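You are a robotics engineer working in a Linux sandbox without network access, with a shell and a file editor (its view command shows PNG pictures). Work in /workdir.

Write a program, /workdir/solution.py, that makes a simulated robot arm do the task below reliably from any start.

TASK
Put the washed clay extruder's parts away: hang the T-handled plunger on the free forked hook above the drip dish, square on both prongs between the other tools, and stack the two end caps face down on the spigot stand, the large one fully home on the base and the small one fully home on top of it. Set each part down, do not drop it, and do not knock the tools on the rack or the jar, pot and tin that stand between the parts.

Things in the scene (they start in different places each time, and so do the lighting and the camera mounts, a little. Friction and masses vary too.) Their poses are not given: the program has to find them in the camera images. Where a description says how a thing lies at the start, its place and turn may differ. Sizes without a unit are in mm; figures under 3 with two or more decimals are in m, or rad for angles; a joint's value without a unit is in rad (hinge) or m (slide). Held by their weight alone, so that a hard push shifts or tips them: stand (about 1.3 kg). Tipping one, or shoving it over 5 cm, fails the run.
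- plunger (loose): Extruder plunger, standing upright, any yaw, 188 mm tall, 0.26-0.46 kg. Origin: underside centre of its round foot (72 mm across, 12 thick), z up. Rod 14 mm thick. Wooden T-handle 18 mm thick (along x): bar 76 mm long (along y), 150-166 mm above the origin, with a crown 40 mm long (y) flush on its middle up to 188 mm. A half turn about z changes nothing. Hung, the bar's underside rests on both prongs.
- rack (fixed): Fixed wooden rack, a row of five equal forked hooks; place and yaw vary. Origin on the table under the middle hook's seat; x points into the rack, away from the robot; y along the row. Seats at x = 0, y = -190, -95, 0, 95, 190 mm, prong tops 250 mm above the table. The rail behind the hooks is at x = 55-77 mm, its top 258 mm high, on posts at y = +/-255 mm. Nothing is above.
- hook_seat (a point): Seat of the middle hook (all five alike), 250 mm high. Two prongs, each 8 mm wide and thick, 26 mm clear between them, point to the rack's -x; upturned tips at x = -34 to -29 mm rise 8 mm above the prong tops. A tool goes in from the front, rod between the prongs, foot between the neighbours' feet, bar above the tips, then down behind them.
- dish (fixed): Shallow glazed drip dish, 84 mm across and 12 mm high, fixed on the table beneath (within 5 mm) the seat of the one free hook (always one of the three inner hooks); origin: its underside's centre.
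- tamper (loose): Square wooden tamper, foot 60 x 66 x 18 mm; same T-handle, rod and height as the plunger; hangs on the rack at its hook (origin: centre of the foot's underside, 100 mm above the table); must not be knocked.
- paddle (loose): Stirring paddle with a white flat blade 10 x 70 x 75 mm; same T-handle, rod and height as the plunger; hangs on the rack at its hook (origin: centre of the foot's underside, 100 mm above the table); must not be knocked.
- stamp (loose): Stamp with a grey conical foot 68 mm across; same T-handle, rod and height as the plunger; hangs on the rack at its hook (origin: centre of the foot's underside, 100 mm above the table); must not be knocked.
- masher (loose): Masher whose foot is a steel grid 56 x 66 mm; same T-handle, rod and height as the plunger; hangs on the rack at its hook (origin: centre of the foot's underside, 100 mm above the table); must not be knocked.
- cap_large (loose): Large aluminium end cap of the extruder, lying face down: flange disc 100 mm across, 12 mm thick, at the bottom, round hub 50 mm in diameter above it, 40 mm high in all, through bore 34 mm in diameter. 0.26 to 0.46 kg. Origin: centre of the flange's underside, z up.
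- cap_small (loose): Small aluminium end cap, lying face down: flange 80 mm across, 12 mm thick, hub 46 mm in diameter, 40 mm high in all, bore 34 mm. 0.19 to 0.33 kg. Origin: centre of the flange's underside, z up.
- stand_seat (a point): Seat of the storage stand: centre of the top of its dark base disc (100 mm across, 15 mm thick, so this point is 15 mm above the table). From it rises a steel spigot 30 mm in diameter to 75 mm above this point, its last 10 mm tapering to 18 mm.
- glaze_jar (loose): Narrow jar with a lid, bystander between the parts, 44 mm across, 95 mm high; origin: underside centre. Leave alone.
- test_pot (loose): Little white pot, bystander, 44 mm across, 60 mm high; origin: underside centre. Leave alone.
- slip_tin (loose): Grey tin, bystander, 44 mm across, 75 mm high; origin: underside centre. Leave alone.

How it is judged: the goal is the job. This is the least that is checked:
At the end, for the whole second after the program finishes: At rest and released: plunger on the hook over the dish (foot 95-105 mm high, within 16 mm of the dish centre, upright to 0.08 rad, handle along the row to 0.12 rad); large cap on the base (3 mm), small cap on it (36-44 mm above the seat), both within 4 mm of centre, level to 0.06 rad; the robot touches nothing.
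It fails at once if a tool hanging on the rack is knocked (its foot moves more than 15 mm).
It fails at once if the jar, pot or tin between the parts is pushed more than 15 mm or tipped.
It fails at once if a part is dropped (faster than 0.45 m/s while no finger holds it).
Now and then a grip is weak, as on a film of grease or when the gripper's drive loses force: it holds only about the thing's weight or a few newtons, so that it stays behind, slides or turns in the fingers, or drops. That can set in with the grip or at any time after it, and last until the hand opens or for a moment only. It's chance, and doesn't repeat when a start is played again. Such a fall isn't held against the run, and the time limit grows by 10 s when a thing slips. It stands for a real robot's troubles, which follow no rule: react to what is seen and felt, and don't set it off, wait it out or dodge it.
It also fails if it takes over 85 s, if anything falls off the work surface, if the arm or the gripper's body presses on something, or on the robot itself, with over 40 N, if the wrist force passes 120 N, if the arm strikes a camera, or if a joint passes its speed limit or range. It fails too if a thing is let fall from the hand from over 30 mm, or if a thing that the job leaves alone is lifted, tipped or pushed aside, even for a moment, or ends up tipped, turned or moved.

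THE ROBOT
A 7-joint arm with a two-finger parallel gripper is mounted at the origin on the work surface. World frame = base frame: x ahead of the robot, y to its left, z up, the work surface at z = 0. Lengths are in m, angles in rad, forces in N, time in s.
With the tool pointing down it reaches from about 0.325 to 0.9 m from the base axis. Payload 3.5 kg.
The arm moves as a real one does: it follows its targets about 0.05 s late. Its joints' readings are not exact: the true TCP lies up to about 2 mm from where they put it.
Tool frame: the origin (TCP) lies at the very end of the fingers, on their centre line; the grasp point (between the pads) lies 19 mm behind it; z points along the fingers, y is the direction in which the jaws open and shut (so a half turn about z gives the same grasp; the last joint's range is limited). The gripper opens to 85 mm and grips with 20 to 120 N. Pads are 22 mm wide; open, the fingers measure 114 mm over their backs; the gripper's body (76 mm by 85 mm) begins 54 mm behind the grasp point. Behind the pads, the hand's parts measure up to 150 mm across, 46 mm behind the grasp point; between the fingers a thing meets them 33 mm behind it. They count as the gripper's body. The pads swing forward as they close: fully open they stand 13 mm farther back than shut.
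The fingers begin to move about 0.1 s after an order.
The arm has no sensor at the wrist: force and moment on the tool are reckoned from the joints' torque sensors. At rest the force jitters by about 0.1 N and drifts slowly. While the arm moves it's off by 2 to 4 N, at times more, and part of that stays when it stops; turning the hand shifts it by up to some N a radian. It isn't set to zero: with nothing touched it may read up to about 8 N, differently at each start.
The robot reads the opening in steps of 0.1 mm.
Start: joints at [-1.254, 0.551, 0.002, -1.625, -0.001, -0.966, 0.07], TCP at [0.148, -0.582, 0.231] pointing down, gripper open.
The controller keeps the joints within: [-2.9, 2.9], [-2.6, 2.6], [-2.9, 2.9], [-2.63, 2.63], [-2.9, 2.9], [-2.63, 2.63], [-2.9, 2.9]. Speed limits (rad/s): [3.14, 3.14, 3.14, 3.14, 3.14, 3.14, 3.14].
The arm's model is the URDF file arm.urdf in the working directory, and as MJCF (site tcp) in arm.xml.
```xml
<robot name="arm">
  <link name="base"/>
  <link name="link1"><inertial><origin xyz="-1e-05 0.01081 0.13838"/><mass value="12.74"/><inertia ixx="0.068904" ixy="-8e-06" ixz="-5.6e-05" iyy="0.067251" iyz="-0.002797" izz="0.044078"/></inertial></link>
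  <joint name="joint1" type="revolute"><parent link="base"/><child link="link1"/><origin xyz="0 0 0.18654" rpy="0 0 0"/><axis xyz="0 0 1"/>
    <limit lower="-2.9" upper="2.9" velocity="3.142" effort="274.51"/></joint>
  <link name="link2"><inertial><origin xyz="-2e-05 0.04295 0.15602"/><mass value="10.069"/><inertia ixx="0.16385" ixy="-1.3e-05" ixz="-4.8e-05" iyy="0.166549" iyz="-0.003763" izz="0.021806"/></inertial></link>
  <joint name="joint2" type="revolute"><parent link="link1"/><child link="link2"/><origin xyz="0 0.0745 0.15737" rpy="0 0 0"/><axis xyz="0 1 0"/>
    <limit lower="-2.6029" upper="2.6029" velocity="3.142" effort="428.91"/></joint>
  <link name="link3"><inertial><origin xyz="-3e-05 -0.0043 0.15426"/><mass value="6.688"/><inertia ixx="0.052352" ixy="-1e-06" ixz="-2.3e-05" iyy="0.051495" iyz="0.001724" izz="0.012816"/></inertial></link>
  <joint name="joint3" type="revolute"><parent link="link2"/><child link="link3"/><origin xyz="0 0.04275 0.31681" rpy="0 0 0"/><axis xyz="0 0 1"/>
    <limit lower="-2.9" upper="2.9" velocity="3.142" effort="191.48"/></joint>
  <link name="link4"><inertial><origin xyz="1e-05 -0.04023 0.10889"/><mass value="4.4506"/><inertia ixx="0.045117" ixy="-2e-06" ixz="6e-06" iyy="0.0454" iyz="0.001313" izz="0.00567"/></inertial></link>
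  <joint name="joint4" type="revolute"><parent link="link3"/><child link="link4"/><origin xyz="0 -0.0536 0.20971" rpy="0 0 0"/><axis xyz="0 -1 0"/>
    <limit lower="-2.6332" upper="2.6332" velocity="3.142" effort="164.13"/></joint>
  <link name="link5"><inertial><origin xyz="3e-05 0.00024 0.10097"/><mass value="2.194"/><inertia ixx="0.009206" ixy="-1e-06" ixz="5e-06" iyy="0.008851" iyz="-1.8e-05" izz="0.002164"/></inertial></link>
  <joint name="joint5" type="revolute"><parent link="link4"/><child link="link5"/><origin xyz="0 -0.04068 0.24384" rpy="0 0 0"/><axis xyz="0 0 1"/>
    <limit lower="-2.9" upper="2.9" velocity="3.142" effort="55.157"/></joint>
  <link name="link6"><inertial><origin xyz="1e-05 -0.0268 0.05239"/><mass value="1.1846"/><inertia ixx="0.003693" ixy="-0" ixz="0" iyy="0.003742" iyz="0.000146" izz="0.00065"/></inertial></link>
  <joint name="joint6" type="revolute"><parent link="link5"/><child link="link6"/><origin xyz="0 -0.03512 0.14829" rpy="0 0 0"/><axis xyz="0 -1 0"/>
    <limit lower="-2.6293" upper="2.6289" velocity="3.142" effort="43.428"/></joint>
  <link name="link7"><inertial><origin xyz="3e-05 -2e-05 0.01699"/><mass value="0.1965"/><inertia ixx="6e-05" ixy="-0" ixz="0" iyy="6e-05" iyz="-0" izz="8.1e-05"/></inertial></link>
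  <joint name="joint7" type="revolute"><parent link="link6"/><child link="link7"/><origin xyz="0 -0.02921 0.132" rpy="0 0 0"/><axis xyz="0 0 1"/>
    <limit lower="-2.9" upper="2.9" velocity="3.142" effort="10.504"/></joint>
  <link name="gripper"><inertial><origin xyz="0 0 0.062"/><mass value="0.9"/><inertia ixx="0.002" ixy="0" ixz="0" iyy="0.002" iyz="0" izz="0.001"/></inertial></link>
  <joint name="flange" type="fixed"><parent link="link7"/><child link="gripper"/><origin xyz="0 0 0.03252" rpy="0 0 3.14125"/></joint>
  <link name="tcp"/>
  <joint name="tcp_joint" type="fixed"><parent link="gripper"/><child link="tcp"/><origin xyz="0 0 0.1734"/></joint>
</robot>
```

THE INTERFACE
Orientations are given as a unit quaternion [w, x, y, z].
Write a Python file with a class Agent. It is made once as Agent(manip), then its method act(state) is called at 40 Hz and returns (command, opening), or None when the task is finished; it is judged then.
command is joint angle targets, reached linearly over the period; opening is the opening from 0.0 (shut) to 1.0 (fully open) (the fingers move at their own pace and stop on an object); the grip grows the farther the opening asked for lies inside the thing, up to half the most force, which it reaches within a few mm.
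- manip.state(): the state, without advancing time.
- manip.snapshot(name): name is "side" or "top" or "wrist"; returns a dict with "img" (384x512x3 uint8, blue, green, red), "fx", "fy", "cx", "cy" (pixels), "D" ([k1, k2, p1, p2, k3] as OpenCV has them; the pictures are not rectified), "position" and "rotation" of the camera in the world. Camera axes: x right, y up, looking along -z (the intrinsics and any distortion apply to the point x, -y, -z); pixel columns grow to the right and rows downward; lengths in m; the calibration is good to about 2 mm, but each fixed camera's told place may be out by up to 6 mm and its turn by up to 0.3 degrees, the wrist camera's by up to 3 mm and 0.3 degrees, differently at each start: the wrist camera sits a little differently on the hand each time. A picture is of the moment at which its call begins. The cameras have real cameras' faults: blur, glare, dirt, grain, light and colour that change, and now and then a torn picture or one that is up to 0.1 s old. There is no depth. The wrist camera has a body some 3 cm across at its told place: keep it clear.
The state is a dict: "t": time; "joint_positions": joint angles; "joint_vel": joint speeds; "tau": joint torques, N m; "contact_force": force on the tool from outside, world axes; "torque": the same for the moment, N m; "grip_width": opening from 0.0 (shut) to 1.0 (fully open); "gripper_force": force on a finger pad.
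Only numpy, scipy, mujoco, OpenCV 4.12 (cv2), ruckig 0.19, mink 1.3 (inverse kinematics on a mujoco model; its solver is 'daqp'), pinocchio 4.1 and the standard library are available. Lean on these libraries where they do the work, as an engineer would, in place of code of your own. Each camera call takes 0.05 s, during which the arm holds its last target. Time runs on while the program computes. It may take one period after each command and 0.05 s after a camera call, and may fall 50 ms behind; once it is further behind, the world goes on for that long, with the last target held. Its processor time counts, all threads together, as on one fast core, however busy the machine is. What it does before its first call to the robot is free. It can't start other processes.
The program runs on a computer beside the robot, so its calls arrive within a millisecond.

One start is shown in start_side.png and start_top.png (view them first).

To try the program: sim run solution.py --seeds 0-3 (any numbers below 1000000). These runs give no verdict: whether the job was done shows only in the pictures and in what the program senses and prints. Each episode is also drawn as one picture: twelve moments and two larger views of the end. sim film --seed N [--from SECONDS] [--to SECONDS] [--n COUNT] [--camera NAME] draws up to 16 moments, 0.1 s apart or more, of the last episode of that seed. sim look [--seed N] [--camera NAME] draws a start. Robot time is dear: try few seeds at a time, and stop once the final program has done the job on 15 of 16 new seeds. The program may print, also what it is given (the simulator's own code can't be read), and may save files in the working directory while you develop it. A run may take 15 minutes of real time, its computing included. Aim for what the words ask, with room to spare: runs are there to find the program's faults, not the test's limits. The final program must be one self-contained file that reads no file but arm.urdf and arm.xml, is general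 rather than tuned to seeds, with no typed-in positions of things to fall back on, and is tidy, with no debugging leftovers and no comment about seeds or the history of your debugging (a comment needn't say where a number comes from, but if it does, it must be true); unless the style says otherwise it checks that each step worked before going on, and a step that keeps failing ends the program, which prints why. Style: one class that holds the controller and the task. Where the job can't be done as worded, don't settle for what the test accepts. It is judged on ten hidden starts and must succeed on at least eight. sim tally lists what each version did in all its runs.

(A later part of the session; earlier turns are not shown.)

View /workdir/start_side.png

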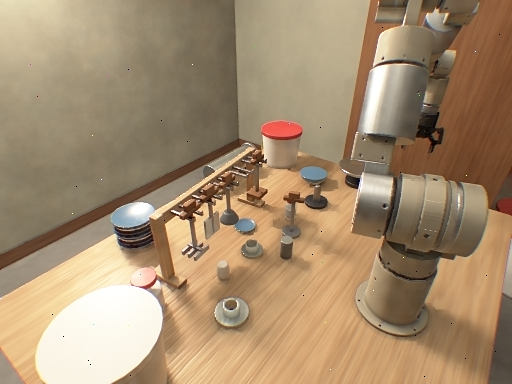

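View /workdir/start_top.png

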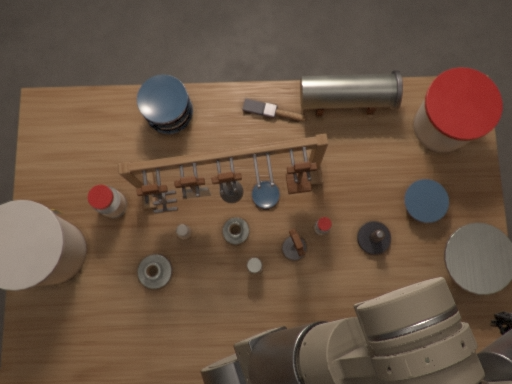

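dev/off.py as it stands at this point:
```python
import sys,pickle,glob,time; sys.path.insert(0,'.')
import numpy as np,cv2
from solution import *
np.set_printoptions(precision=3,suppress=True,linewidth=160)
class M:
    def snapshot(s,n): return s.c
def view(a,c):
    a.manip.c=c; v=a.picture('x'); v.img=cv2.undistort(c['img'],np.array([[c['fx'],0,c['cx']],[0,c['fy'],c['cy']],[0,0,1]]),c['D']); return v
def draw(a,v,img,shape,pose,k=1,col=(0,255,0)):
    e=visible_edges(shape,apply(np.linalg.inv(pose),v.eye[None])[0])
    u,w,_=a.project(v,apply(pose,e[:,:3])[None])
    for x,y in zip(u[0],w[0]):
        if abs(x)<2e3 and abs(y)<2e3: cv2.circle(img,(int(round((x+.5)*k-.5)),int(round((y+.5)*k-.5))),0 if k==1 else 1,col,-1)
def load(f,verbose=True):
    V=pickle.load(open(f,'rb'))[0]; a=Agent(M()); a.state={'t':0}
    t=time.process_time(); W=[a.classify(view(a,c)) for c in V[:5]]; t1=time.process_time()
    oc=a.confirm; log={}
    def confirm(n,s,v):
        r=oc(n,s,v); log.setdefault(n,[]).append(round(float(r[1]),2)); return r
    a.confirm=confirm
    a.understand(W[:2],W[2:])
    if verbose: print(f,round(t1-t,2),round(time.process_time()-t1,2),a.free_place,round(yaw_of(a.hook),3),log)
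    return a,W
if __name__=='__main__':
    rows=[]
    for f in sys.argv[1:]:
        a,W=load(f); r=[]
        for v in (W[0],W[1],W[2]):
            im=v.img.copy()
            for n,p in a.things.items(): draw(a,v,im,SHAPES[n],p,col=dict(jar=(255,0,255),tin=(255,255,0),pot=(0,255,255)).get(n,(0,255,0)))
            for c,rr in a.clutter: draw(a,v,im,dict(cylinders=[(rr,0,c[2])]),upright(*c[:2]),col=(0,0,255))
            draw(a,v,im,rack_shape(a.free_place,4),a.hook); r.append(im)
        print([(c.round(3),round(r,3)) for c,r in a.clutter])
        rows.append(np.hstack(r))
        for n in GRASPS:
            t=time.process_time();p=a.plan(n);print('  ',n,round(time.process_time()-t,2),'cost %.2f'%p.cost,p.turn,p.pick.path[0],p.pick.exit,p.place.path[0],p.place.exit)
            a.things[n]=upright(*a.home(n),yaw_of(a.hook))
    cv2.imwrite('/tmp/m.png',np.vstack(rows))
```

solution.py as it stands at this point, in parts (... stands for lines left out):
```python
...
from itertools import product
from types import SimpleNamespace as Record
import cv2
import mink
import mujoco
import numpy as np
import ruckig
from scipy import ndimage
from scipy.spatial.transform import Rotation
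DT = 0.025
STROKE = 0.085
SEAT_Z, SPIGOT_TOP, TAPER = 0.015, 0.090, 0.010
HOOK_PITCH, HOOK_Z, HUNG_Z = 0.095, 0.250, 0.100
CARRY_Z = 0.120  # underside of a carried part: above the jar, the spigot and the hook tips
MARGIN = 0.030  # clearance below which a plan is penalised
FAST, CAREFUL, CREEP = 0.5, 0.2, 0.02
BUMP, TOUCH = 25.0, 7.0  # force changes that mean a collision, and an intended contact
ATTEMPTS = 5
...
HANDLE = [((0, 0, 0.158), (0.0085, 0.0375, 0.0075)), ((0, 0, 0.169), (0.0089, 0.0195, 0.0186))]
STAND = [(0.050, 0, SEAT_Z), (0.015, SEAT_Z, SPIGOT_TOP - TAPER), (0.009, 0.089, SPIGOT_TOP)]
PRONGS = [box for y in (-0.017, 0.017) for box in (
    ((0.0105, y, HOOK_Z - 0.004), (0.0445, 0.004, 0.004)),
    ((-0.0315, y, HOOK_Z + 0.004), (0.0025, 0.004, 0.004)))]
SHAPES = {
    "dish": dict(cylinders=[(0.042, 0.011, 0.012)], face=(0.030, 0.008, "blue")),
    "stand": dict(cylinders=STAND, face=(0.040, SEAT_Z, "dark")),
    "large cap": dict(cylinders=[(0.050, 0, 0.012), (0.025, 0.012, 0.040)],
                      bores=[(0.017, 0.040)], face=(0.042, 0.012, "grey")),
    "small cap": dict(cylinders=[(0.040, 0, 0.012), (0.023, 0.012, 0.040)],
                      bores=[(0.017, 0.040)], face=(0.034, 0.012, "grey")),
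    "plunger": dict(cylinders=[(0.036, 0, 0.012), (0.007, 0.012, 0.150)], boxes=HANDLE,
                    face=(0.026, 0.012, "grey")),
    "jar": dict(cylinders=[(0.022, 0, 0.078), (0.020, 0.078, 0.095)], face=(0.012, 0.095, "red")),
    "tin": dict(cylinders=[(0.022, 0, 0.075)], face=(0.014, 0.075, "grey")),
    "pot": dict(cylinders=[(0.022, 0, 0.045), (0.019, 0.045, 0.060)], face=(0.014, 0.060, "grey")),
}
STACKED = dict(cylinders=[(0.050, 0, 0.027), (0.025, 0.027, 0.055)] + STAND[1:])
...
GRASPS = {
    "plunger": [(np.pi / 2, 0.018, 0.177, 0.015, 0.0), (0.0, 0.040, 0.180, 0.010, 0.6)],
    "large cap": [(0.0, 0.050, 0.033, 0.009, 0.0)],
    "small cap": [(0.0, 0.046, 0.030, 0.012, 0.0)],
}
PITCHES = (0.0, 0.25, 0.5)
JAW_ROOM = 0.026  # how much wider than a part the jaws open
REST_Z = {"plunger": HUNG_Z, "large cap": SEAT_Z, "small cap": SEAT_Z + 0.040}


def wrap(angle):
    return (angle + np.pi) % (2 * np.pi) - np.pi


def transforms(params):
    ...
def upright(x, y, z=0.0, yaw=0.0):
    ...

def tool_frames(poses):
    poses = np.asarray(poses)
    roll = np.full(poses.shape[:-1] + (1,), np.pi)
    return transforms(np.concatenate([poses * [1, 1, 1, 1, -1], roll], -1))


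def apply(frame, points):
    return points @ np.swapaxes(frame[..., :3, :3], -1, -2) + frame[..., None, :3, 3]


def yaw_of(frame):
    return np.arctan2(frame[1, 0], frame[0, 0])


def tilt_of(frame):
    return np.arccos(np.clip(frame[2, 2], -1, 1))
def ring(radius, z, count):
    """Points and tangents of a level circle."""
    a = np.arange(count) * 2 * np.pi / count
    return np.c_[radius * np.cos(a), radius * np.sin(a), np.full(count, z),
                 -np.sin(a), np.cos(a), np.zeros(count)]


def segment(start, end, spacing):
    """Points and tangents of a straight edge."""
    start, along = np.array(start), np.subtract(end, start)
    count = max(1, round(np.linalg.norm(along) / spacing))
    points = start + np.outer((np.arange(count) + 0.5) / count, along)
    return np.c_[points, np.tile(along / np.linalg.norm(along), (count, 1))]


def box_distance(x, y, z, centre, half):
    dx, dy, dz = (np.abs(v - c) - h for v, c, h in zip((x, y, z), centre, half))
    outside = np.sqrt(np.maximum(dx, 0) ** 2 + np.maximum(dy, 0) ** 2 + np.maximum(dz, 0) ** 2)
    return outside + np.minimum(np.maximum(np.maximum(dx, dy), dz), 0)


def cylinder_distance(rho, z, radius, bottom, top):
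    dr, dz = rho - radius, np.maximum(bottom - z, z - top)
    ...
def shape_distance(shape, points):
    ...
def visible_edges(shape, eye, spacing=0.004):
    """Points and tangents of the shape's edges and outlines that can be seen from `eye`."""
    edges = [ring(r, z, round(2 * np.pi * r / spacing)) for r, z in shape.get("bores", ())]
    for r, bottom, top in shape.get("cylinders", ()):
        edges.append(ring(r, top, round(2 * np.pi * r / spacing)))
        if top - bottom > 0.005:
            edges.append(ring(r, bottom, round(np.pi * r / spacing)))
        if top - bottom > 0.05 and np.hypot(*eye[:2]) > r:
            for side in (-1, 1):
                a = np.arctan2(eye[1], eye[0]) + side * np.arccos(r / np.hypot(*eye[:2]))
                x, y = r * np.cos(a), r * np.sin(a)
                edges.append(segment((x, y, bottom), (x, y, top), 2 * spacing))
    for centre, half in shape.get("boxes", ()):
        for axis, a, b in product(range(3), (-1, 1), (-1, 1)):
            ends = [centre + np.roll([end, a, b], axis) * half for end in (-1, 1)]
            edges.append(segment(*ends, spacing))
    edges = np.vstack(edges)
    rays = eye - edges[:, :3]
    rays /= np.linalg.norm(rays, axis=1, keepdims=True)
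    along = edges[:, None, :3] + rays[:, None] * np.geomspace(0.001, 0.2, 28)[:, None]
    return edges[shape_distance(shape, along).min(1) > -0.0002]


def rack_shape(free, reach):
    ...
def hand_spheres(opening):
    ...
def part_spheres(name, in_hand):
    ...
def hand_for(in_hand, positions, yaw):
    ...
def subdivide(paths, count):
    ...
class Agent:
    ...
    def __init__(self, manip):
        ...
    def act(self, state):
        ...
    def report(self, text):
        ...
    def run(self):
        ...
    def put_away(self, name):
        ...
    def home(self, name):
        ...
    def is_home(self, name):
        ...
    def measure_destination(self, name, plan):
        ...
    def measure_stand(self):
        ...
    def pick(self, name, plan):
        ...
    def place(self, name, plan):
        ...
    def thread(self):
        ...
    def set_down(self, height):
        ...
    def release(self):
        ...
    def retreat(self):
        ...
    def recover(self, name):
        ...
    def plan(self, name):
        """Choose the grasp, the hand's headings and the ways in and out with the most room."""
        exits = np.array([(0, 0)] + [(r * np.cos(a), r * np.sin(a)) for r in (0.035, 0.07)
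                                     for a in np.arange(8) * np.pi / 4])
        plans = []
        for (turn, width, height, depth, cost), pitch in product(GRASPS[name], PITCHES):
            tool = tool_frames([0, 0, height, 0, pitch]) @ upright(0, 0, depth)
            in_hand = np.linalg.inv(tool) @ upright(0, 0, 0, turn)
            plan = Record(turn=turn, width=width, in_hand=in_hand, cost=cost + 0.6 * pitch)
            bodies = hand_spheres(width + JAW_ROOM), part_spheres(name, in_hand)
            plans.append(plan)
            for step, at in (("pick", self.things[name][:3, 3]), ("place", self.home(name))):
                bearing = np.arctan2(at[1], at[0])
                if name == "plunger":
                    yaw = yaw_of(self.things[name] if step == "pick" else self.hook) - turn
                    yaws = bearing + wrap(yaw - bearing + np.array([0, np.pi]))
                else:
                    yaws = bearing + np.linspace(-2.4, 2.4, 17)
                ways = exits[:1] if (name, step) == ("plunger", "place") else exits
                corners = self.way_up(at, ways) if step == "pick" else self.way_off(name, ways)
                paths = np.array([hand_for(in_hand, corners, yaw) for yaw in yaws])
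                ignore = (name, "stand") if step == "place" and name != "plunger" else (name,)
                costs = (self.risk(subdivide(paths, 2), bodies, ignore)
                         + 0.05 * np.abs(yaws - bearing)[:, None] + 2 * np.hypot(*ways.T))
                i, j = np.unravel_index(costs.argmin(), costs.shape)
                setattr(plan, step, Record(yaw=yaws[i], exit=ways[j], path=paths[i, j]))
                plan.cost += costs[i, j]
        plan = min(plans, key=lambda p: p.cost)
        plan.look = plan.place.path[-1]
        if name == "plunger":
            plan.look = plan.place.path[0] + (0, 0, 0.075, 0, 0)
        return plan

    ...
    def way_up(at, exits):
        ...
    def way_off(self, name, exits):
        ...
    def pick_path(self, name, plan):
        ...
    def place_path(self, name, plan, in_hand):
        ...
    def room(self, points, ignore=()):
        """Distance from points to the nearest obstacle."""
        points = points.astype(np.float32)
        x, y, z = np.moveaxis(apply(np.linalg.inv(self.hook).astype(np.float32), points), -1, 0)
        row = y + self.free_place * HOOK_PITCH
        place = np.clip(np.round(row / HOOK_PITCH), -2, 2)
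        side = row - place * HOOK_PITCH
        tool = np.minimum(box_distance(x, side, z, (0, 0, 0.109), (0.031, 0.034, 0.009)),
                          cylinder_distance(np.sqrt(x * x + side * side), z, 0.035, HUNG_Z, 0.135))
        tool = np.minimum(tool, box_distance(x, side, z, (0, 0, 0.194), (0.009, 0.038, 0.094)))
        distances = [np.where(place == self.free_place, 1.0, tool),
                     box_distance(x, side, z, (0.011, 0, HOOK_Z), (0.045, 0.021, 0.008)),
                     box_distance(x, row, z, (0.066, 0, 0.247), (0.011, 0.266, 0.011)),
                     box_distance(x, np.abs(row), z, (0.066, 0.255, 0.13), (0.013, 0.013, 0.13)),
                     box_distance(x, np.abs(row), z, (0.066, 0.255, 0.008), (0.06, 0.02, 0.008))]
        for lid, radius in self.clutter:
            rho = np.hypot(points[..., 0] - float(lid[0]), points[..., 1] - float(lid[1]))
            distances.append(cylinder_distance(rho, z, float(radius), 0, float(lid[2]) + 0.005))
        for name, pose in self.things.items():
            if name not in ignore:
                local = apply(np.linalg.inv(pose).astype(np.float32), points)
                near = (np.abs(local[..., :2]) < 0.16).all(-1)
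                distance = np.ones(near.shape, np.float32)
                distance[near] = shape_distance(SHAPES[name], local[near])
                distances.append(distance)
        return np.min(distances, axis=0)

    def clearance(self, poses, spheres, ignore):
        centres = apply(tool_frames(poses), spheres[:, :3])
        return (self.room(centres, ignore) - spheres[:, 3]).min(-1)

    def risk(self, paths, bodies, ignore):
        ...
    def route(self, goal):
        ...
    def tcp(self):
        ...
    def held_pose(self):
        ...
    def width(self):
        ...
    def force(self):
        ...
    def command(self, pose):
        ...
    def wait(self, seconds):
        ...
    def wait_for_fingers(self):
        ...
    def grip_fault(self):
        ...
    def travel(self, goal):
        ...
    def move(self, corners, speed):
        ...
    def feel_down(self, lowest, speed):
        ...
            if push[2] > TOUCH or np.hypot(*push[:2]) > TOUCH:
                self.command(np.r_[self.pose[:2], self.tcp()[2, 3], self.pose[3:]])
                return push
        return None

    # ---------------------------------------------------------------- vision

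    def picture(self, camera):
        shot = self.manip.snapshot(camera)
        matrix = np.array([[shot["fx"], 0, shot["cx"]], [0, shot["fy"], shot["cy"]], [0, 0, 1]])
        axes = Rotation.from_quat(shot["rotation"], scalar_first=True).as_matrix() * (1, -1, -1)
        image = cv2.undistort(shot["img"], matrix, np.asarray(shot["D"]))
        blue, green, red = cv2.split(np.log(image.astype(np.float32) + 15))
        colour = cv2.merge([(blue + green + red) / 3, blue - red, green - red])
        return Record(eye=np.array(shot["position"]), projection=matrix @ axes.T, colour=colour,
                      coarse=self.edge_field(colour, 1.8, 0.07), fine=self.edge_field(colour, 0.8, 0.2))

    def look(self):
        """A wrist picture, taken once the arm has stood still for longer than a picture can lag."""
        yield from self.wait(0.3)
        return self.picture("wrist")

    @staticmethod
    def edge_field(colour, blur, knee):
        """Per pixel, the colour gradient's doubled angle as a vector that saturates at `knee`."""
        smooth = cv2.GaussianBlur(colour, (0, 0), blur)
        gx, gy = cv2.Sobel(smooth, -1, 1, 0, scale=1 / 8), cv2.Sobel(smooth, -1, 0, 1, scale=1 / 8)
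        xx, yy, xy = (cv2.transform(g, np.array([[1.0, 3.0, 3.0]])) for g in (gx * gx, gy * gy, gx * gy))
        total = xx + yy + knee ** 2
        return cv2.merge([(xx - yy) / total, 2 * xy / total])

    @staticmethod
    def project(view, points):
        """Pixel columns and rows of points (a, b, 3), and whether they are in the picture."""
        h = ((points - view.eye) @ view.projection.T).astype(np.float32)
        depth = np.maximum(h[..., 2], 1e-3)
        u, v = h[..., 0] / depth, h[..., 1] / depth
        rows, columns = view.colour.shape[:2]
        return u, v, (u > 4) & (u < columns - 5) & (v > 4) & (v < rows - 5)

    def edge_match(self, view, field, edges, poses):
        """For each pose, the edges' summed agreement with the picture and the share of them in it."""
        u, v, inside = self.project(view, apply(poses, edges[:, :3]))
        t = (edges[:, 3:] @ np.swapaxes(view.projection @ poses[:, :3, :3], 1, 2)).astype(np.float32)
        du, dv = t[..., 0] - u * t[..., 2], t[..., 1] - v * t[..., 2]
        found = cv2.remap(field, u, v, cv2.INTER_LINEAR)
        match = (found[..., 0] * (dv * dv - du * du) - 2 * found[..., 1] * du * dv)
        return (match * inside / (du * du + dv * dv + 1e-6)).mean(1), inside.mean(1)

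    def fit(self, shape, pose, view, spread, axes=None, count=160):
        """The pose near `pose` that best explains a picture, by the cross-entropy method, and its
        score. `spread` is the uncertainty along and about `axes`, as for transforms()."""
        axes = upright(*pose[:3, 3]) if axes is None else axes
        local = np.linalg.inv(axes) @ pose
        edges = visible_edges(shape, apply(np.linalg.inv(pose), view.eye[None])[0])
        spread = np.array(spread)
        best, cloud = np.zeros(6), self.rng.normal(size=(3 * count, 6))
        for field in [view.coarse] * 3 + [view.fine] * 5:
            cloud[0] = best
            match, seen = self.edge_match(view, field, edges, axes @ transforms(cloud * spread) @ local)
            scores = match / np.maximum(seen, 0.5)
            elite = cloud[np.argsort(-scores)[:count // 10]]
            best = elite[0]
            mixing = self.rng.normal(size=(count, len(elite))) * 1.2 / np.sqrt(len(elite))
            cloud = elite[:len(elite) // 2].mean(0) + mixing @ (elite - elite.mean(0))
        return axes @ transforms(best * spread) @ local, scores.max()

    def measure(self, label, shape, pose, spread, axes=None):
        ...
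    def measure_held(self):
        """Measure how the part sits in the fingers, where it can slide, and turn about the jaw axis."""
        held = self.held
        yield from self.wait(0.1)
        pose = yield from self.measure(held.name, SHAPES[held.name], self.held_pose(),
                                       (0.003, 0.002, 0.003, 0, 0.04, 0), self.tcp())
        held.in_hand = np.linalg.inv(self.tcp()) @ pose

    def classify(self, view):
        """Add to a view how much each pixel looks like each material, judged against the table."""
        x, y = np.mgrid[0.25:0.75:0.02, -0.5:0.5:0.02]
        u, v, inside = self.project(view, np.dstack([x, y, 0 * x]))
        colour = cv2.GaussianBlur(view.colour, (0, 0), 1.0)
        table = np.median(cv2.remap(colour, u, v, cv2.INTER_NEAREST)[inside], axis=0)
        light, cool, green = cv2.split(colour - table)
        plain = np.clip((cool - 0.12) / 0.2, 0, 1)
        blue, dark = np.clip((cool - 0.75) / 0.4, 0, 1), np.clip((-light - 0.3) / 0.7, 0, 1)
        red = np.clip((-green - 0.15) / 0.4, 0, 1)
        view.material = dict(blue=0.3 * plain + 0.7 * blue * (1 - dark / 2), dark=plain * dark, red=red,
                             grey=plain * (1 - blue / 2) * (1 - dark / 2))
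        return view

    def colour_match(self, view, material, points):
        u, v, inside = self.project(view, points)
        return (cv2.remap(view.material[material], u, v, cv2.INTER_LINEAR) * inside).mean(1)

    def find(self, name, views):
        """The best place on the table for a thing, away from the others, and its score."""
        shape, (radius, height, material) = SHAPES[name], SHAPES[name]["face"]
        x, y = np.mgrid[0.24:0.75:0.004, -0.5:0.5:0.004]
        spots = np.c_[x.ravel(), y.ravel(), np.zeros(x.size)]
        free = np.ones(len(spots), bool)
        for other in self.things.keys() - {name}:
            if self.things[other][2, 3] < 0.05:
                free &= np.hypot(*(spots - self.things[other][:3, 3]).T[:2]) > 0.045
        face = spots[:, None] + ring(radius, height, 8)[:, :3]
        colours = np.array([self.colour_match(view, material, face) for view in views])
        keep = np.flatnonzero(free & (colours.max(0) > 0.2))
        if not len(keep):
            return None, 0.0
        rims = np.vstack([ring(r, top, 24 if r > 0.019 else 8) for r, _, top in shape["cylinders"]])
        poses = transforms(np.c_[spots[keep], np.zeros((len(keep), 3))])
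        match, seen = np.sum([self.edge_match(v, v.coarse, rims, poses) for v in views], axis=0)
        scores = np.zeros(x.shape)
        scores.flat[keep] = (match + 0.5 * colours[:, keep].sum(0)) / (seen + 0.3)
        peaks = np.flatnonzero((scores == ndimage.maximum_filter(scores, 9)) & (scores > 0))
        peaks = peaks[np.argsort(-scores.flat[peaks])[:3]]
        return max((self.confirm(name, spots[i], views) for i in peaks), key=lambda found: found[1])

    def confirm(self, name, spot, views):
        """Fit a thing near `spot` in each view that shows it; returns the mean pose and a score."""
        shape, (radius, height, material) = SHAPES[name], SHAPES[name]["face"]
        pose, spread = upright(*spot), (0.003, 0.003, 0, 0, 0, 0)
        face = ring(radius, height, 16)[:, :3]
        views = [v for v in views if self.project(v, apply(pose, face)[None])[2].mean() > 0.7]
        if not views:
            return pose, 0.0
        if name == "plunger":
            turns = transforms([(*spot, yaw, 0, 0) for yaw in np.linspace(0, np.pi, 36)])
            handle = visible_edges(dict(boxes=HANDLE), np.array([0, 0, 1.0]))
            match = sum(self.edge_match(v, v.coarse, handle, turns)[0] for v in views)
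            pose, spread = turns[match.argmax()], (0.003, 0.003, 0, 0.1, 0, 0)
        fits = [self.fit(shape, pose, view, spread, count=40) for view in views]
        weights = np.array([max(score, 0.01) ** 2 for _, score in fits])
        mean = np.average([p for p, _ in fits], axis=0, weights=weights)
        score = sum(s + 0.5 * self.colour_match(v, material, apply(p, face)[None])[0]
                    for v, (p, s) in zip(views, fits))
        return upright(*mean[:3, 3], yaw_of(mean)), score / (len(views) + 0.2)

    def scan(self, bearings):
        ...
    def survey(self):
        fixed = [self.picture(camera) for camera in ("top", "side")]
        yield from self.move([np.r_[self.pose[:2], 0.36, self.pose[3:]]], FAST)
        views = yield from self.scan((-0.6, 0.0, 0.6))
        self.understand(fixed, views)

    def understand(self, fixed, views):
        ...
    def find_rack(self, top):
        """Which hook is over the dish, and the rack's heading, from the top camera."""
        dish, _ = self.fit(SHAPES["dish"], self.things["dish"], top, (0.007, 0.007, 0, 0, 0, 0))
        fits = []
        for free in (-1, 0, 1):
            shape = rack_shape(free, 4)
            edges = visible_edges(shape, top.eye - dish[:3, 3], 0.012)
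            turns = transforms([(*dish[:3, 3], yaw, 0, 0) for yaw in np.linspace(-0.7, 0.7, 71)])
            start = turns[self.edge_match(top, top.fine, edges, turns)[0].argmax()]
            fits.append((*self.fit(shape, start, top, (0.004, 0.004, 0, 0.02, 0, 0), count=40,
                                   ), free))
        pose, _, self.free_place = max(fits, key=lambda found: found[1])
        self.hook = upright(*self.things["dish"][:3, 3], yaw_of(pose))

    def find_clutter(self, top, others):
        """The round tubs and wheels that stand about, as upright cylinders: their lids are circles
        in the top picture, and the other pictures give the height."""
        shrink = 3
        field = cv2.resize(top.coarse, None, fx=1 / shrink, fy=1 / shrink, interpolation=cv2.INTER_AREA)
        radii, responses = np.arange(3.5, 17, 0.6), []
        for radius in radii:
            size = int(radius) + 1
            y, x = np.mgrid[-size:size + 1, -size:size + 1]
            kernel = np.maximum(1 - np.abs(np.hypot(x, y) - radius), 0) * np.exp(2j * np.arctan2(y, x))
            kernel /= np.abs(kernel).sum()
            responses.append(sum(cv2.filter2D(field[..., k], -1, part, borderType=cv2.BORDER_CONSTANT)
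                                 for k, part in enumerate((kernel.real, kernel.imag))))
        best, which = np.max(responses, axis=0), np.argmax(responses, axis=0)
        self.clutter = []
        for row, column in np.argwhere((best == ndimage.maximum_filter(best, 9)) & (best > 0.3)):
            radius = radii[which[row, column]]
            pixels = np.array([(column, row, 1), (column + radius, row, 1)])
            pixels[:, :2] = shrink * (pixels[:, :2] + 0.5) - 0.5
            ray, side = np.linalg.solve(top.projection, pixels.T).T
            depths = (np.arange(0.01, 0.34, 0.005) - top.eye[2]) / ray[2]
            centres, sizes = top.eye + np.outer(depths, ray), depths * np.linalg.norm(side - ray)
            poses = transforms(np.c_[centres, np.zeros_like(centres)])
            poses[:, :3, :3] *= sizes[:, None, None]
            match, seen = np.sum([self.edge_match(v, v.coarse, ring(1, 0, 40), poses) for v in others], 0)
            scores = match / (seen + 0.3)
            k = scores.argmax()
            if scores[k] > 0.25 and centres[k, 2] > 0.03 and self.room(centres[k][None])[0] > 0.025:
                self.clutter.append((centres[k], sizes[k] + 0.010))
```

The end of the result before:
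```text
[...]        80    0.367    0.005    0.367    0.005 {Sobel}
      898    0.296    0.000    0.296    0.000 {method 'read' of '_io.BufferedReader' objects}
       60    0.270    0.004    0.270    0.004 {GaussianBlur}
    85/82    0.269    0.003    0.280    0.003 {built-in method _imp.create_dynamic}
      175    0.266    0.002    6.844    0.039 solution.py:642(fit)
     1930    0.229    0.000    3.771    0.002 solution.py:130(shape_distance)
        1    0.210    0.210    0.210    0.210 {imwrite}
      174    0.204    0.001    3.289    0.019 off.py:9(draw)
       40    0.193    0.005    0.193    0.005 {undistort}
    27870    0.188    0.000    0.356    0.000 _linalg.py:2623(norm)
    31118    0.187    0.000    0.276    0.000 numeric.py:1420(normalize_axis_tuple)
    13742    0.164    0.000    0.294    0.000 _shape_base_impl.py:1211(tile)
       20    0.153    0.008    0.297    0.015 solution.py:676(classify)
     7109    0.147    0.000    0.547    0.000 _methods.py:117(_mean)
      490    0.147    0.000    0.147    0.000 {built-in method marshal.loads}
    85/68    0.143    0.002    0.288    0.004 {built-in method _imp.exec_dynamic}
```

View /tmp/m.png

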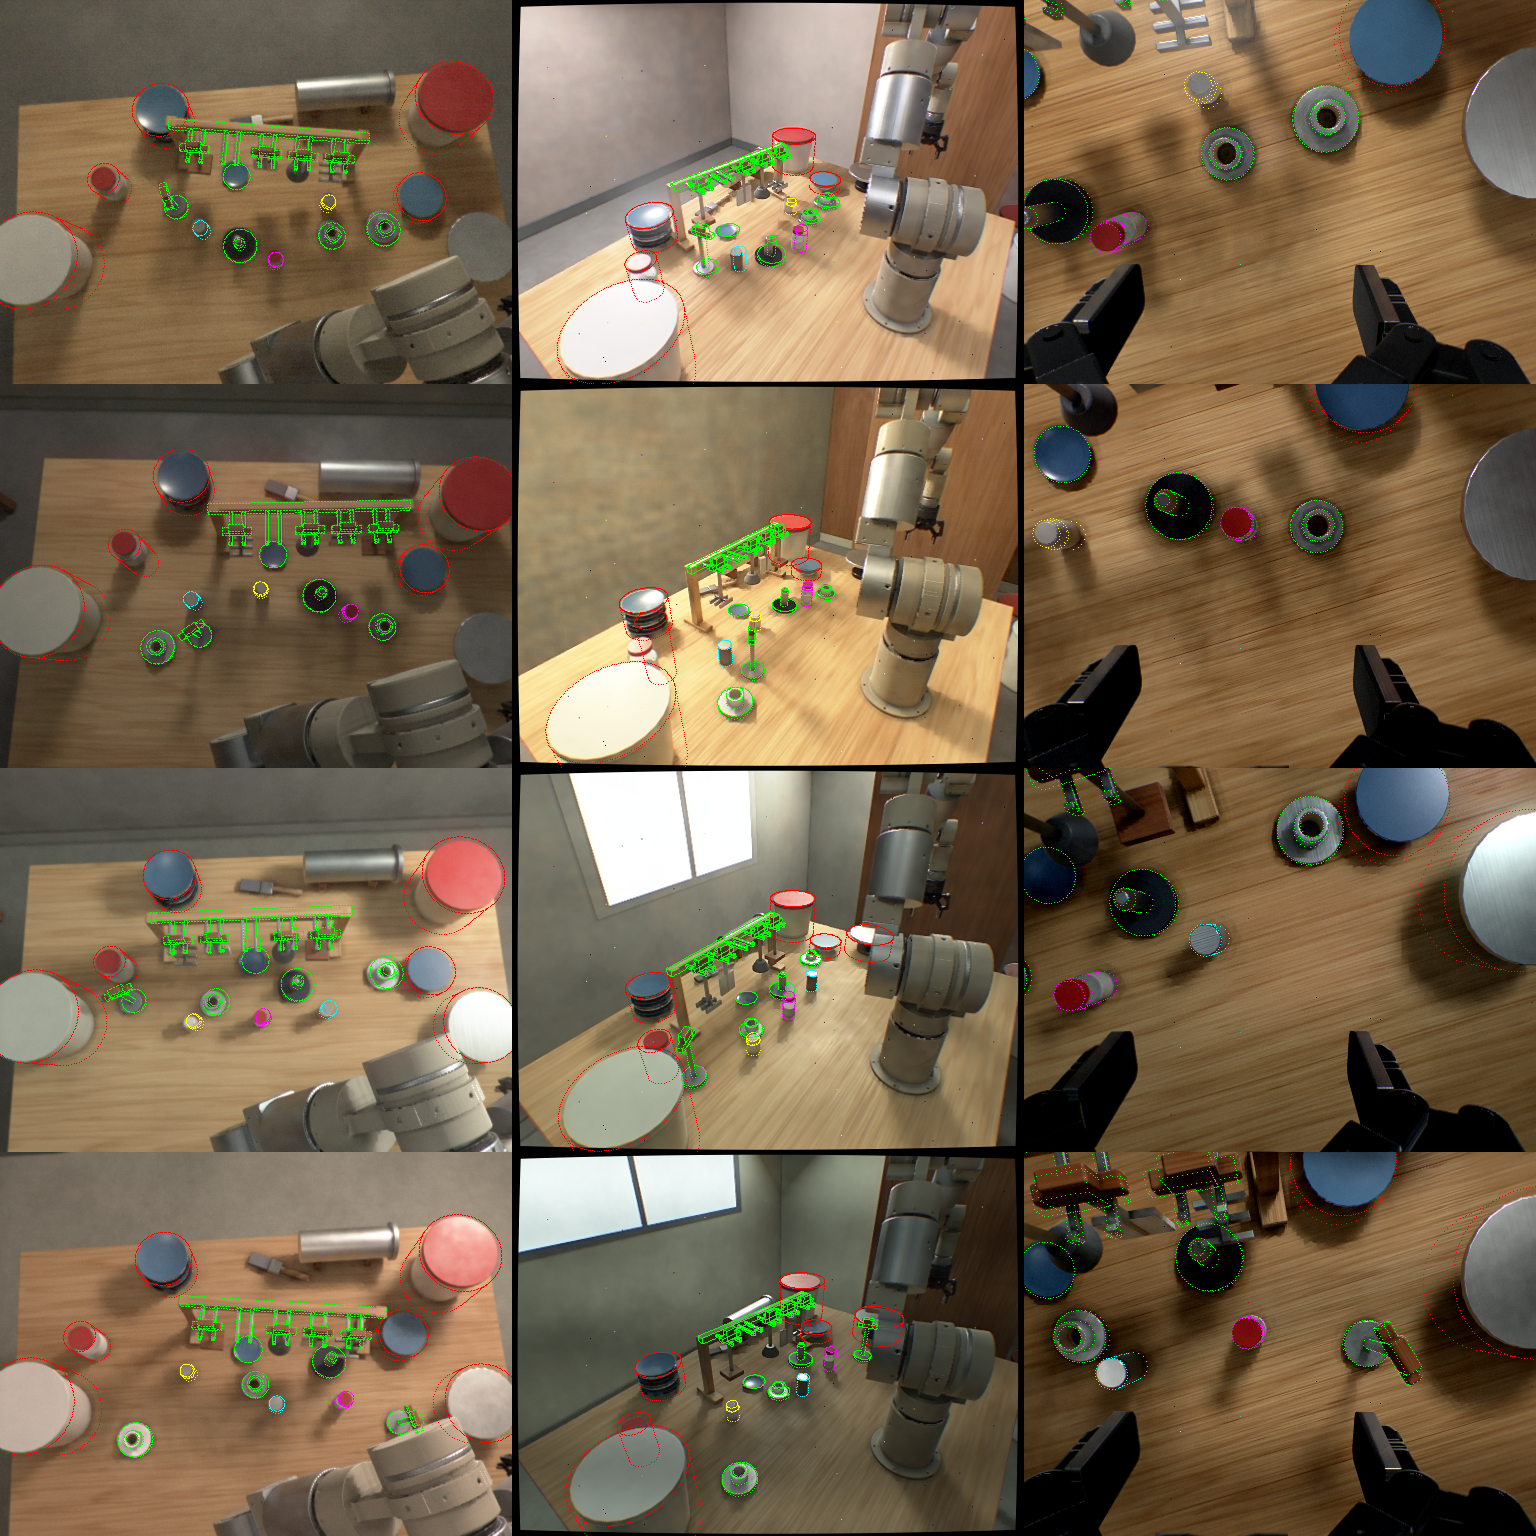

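```bash
cd /workdir; cat > dev/ed.py <<'E'
class F:
    def __init__(s,p='solution.py'): s.p=p; s.s=open(p).read()
    def rep(s,a,b):
        assert s.s.count(a)==1,(s.s.count(a),a); s.s=s.s.replace(a,b)
    def span(s,a,b,new):
        assert s.s.count(a)==1,(s.s.count(a),a); i=s.s.index(a); j=s.s.index(b,i+1) if b else len(s.s); s.s=s.s[:i]+new+s.s[j:]
    def save(s): open(s.p,'w').write(s.s)
E
python3 - <<'E'
import sys; sys.path.insert(0,'dev')
from ed import F
f=F()
f.span('def apply(','def yaw_of','''def apply(frames, points):
    """Every point (..., 3) moved by one frame, or points (n, 3) moved by each of many frames."""
    frames = frames[..., :3, :].astype(points.dtype)
    moved = frames[..., :3].reshape(-1, 3) @ points.reshape(-1, 3).T + frames[..., 3].reshape(-1, 1)
    return np.moveaxis(moved.reshape(frames.shape[:-1] + points.shape[:-1]), frames.ndim - 2, -1)


def shifts(positions):
    """Matrices for rows of (x, y, z)."""
    out = np.tile(np.eye(4), (len(positions), 1, 1))
    out[:, :3, 3] = positions
    return out


''')
f.rep("apply(np.linalg.inv(self.hook).astype(np.float32), points)","apply(np.linalg.inv(self.hook), points)")
f.rep("apply(np.linalg.inv(pose).astype(np.float32), points)","apply(np.linalg.inv(pose), points)")
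f.rep('''        distances = [np.where(place == self.free_place, 1.0, tool),
                     box_distance(x, side, z, (0.011, 0, HOOK_Z), (0.045, 0.021, 0.008)),
''','''        prongs = box_distance(x, side, z, (0.011, 0, HOOK_Z), (0.045, 0.021, 0.008))
        distances = [np.where(place == self.free_place, 1.0, tool),
                     np.where((place == self.free_place) & ("hook" in ignore), 1.0, prongs),
''')
f.rep('''                ignore = (name, "stand") if step == "place" and name != "plunger" else (name,)
''','''                ignore = (name,) + (SUPPORTS[name] if step == "place" else ())
''')
f.rep('''REST_Z = {''','''SUPPORTS = {"plunger": ("hook",), "large cap": ("stand",), "small cap": ("stand", "large cap")}
REST_Z = {''')
f.rep("centres = apply(tool_frames(poses), spheres[:, :3])","centres = apply(tool_frames(poses), spheres[:, :3].astype(np.float32))")
f.span('    def picture(','    def fit(','''    def picture(self, camera):
        """A rectified picture: its colours as logarithms, its edges, and which pixels are usable."""
        shot = self.manip.snapshot(camera)
        matrix = np.array([[shot["fx"], 0, shot["cx"]], [0, shot["fy"], shot["cy"]], [0, 0, 1]])
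        axes = Rotation.from_quat(shot["rotation"], scalar_first=True).as_matrix() * (1, -1, -1)
        eye = np.array(shot["position"])
        projection = matrix @ axes.T @ np.c_[np.eye(3), -eye]
        image = cv2.undistort(cv2.cvtColor(shot["img"], cv2.COLOR_BGR2BGRA), matrix, np.asarray(shot["D"]))
        usable = cv2.erode(image[..., 3] // 255, np.ones((7, 7)), borderValue=0)
        if camera == "wrist":
            for x, y, z, radius in hand_spheres(self.width())[:16]:
                u, v, depth = (projection @ self.tcp() @ (x, y, z, 1)).tolist()
                cv2.circle(usable, (round(u / depth), round(v / depth)),
                           round(radius * shot["fx"] / depth), 0, -1)
        usable = usable.astype(np.float32)
        blue, green, red = (np.log(image[..., k] + np.float32(15)) for k in range(3))
        colour = cv2.merge([(blue + green + red) / 3, blue - red, green - red])
        return Record(eye=eye, projection=projection, colour=colour, usable=usable,
                      coarse=self.edge_field(colour, usable, 1.8, 0.07),
                      fine=self.edge_field(colour, usable, 0.8, 0.2))

    def look(self):
        """A wrist picture, taken once the arm has stood still for longer than a picture can lag."""
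        yield from self.wait(0.3)
        return self.picture("wrist")

    @staticmethod
    def edge_field(colour, usable, blur, knee):
        """Per pixel, the colour gradient's doubled angle as a vector that saturates at `knee`."""
        smooth = cv2.GaussianBlur(colour, (0, 0), blur)
        gx, gy = cv2.Sobel(smooth, -1, 1, 0, scale=1 / 8), cv2.Sobel(smooth, -1, 0, 1, scale=1 / 8)
        xx, yy, xy = (cv2.transform(g, np.array([[1.0, 3.0, 3.0]])) for g in (gx * gx, gy * gy, gx * gy))
        scale = usable / (xx + yy + knee ** 2)
        return cv2.merge([(xx - yy) * scale, 2 * xy * scale, usable])

    @staticmethod
    def project(view, poses, points):
        """Pixel columns and rows of the points, for each pose."""
        u, v, depth = np.moveaxis(apply(view.projection @ poses, points.astype(np.float32)), -1, 0)
        depth = np.maximum(depth, 1e-3)
        return u / depth, v / depth

    def sample(self, view, image, poses, points):
        """For each pose, the mean of an image over the points."""
        return cv2.remap(image, *self.project(view, poses, points), cv2.INTER_LINEAR).mean(1)

    def edge_match(self, view, field, edges, poses):
        """For each pose, the edges' mean agreement with the picture and the share of them in it."""
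        u, v = self.project(view, poses, edges[:, :3])
        du, dv = self.project(view, poses, edges[:, :3] + 0.001 * edges[:, 3:])
        du, dv = du - u, dv - v
        cosine, sine, usable = cv2.split(cv2.remap(field, u, v, cv2.INTER_LINEAR))
        match = (cosine * (dv * dv - du * du) - 2 * sine * du * dv) / (du * du + dv * dv + 1e-9)
        return match.mean(1), usable.mean(1)

''')
f.span('    def classify(','    def find(','''    def classify(self, view):
        """Add to a view how much each pixel looks like each material, judged against the table."""
        x, y = np.mgrid[0.25:0.75:0.02, -0.5:0.5:0.02].reshape(2, -1)
        u, v = self.project(view, np.eye(4)[None], np.c_[x, y, 0 * x])
        colour = cv2.GaussianBlur(view.colour, (0, 0), 1.0)
        inside = cv2.remap(view.usable, u, v, cv2.INTER_NEAREST) > 0
        table = np.median(cv2.remap(colour, u, v, cv2.INTER_NEAREST)[inside], axis=0)
        light, cool, green = cv2.split(colour - table)
        plain = np.clip((cool - 0.12) / 0.2, 0, 1) * view.usable
        blue, dark = np.clip((cool - 0.75) / 0.4, 0, 1), np.clip((-light - 0.3) / 0.7, 0, 1)
        view.material = dict(blue=plain * (0.3 + 0.7 * blue * (1 - dark / 2)), dark=plain * dark,
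                             grey=plain * (1 - blue / 2) * (1 - dark / 2),
                             red=np.clip((-green - 0.15) / 0.4, 0, 1) * view.usable)
        return view

''')
f.span("        face = spots[:, None]","        scores = np.zeros(x.shape)",'''        poses, face = shifts(spots), ring(radius, height, 6)[:, :3]
        colours = np.array([self.sample(v, v.material[material], poses, face) for v in views])
        keep = np.flatnonzero(free & (colours.max(0) > 0.3))
        if not len(keep):
            return None, 0.0
        rims = np.vstack([ring(r, top, 20 if r > 0.015 else 8) for r, _, top in shape["cylinders"]])
        match, seen = np.sum([self.edge_match(v, v.coarse, rims, poses[keep]) for v in views], axis=0)
''')
f.rep('''        peaks = np.flatnonzero((scores == ndimage.maximum_filter(scores, 9)) & (scores > 0))
''','''        peaks = np.flatnonzero((scores == ndimage.maximum_filter(scores, 9))
                               & (scores >= 0.75 * scores.max()))
''')
f.rep("self.project(v, apply(pose, face)[None])[2].mean() > 0.7","self.sample(v, v.usable, pose[None], face)[0] > 0.7")
f.rep("self.colour_match(v, material, apply(p, face)[None])[0]","self.sample(v, v.material[material], p[None], face)[0]")
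f.rep("fixed = [self.picture(camera) for","fixed = [self.classify(self.picture(camera)) for")
f.rep("np.linalg.solve(top.projection, pixels.T)","np.linalg.solve(top.projection[:, :3], pixels.T)")
f.span("            poses = transforms(np.c_[centres","            k = scores.argmax()",'''            poses, rim = shifts(centres), ring(0.1, 0, 40)
            poses[:, :3, :3] *= sizes[:, None, None] / 0.1
            match, seen = np.sum([self.edge_match(v, v.coarse, rim, poses) for v in others], axis=0)
            for material in ("red", "blue"):
                lid, *rest = (self.sample(v, v.material[material], poses, 0.6 * rim[:, :3])
                              for v in [top] + others)
                match += 0.3 * np.minimum(lid, rest).sum(0)
            scores = match / (seen + 0.3)
''')
f.rep('''            fits.append((*self.fit(shape, start, top, (0.004, 0.004, 0, 0.02, 0, 0), count=40,
                                   ), free))
''','''            pose, score = self.fit(shape, start, top, (0.004, 0.004, 0, 0.02, 0, 0), count=40, spacing=0.012)
            fits.append((pose, score, free))
''')
f.rep("axes=None, count=160):","axes=None, count=160, spacing=0.004):")
f.rep("view.eye[None])[0])\n        spread","view.eye), spacing)\n        spread")
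f.rep("            edges = visible_edges(shape, top.eye - dish[:3, 3], 0.012)","            edges = visible_edges(shape, top.eye - dish[:3, 3], 0.02)")
f.span("    for centre, half in shape.get(\"boxes\", ()):\n        for axis","    edges = np.vstack(edges)",'''    for centre, half in shape.get("boxes", ()):
        edges += [segment(*ends, spacing) for ends in centre + CUBE_EDGES * half]
''')
f.rep("np.geomspace(0.001, 0.2, 28)[:, None]","np.geomspace(0.001, 0.2, 20)[:, None]")
f.rep("shape_distance(shape, along)","shape_distance(shape, along.astype(np.float32))")
f.span("def segment(","def box_distance",'''def segment(start, end, spacing):
    """Points and tangents of a straight edge."""
    along = np.subtract(end, start)
    length = np.sqrt(along @ along)
    count = max(1, round(length / spacing))
    out = np.empty((count, 6))
    out[:, :3], out[:, 3:] = start + np.outer((np.arange(count) + 0.5) / count, along), along / length
    return out


''')
f.rep("STACKED = ","CUBE_EDGES = np.array([[np.roll((end, a, b), axis) for end in (-1, 1)]\n                       for axis, a, b in product(range(3), (-1, 1), (-1, 1))])\nSTACKED = ")
f.rep("(np.abs(v - c) - h for v","(np.abs(v - float(c)) - float(h) for v")
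f.rep("if scores[k] > 0.25 and","if scores[k] > 0.22 and")
f.save()
f=F('dev/off.py')
f.rep("a.manip.c=c; v=a.picture('x')","a.manip.c=c; a.state=dict(t=c['t'],joint_positions=c['q'],grip_width=c.get('w',1.)); v=a.picture(c['name'])")
f.rep("u,w,_=a.project(v,apply(pose,e[:,:3])[None])","u,w=a.project(v,pose[None],e[:,:3])")
f.rep("print([(c.round(3),round(r,3))","print([np.r_[c,r].round(3).tolist()")
f.rep("im=v.img.copy()","im=(v.img*(.6+.4*v.usable[...,None])).astype('uint8')")
f.save()
E
export OMP_NUM_THREADS=1 OPENBLAS_NUM_THREADS=1;  python3 -m cProfile -s tottime dev/off.py data/s*.pkl | head -42
```

```text
data/s0_0.2445.pkl 0.41 1.6 1 -0.162 {'dish': [1.14], 'stand': [1.12], 'large cap': [0.97], 'small cap': [0.98], 'plunger': [0.87], 'jar': [1.06], 'tin': [1.0], 'pot': [0.7]}
[[0.79, -0.581, 0.175, 0.112], [0.855, 0.273, 0.115, 0.084], [0.651, 0.44, 0.13, 0.045], [0.537, -0.485, 0.045, 0.074], [0.365, -0.622, 0.08, 0.113], [0.426, 0.608, 0.215, 0.125]]
   plunger 0.16 cost 0.13 1.5707963267948966 [0.577 0.258 0.162 0.222 0.   ] [0. 0.] [0.657 0.066 0.262 1.409 0.   ] [0. 0.]
   large cap 0.46 cost 0.14 0.0 [ 0.452 -0.366  0.024 -0.381  0.   ] [0. 0.] [0.44  0.072 0.039 0.162 0.   ] [0. 0.]
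   small cap 0.49 cost 0.00 0.0 [ 0.446 -0.208  0.018 -0.436  0.   ] [0. 0.] [0.44  0.072 0.073 0.162 0.   ] [0. 0.]
data/s1_0.2575.pkl 2.77 2.18 1 0.04 {'dish': [1.26], 'stand': [1.17], 'large cap': [0.96], 'small cap': [1.03], 'plunger': [0.77], 'jar': [1.08], 'tin': [0.94], 'pot': [0.7]}
[[0.846, 0.268, 0.12, 0.084], [0.776, -0.572, 0.2, 0.109], [0.692, 0.088, 0.065, 0.085], [0.605, 0.39, 0.215, 0.043], [0.596, -0.463, 0.05, 0.074], [0.422, 0.605, 0.21, 0.123], [0.365, -0.633, 0.08, 0.112]]
   plunger 0.16 cost 0.21 1.5707963267948966 [ 0.385  0.207  0.162 -0.939  0.   ] [0. 0.] [ 0.638 -0.009  0.262 -1.531  0.   ] [0. 0.]
   large cap 0.47 cost 0.06 0.0 [0.346 0.331 0.024 0.764 0.   ] [0. 0.] [ 0.513 -0.152  0.039 -1.189  0.   ] [0. 0.]
   small cap 0.48 cost 0.05 0.0 [ 0.422 -0.343  0.018 -0.983  0.   ] [0. 0.] [ 0.513 -0.152  0.073 -0.889  0.   ] [0. 0.]
data/s2_0.2330.pkl 0.45 1.9 0 -0.004 {'dish': [1.08], 'stand': [1.1], 'large cap': [0.89], 'small cap': [1.04], 'plunger': [0.77, 0.5], 'jar': [1.09], 'tin': [0.95], 'pot': [0.83]}
[[0.844, -0.456, 0.125, 0.046], [0.841, 0.276, 0.115, 0.079], [0.77, -0.562, 0.195, 0.115], [0.576, 0.442, 0.13, 0.045], [0.53, -0.488, 0.055, 0.073], [0.417, 0.608, 0.22, 0.121], [0.361, -0.602, 0.09, 0.106]]
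   plunger 0.15 cost 0.46 1.5707963267948966 [0.481 0.404 0.162 1.965 0.   ] [-0.035  0.   ] [0.593 0.031 0.262 1.567 0.   ] [0. 0.]
   large cap 0.51 cost 13.67 0.0 [ 0.541 -0.372  0.025 -1.2    0.5  ] [-0.049  0.049] [ 0.515 -0.095  0.04  -0.183  0.5  ] [-0.035  0.   ]
   small cap 0.59 cost 2.05 0.0 [0.47  0.16  0.019 1.219 0.5  ] [0. 0.] [ 0.517 -0.095  0.074 -0.183  0.5  ] [-0.035  0.   ]
data/s3_0.2526.pkl 0.41 1.79 1 -0.134 {'dish': [1.09], 'stand': [0.86], 'large cap': [0.98], 'small cap': [1.07], 'plunger': [0.73], 'jar': [1.06], 'tin': [1.09], 'pot': [0.8]}
[[0.768, -0.569, 0.2, 0.114], [0.849, 0.269, 0.11, 0.084], [0.584, -0.426, 0.055, 0.073], [0.621, 0.505, 0.135, 0.045], [0.36, -0.603, 0.105, 0.104], [0.426, 0.613, 0.21, 0.125]]
   plunger 0.17 cost 0.18 1.5707963267948966 [ 0.327 -0.395  0.162  0.244  0.   ] [0. 0.] [0.578 0.038 0.262 1.437 0.   ] [0. 0.]
   large cap 0.3 cost 52.27 0.0 [0.333 0.39  0.025 0.865 0.5  ] [0. 0.] [ 0.527 -0.204  0.04  -0.071  0.5  ] [-0.07  0.  ]
   small cap 0.52 cost 47.13 0.0 [ 0.471  0.018  0.019 -1.15   0.5  ] [0. 0.] [ 0.529 -0.204  0.074 -0.071  0.5  ] [-0.07  0.  ]
         1636883 function calls (1619732 primitive calls) in 20.258 seconds

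   Ordered by: internal time

   ncalls  tottime  percall  cumtime  percall filename:lineno(function)
       40    2.702    0.068    3.549    0.089 solution.py:640(edge_field)
      184    1.607    0.009    1.607    0.009 {filter2D}
     2401    1.175    0.000    1.243    0.001 solution.py:73(transforms)
     5669    1.136    0.000    1.847    0.000 solution.py:94(apply)
      230    1.045    0.005    3.294    0.014 solution.py:456(room)
     3229    0.990    0.000    2.038    0.001 solution.py:649(project)
     1995    0.899    0.000    0.899    0.000 {remap}
       80    0.522    0.007    0.522    0.007 {Sobel}
     2742    0.508    0.000    0.837    0.000 solution.py:133(box_distance)
     4866    0.492    0.000    0.492    0.000 solution.py:139(cylinder_distance)
    10749    0.478    0.000    0.478    0.000 {method 'reduce' of 'numpy.ufunc' objects}
      142    0.410    0.003    0.410    0.003 {method 'repeat' of 'numpy.ndarray' objects}
    28783    0.376    0.000    0.376    0.000 {method 'reshape' of 'numpy.ndarray' objects}
    85/82    0.342    0.004    0.366    0.004 {built-in method _imp.create_dynamic}
    10968    0.329    0.000    0.329    0.000 solution.py:134(<genexpr>)
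   110021    0.327    0.000    0.327    0.000 {built-in method builtins.round}
    13446    0.316    0.000    0.515    0.000 solution.py:123(segment)
```

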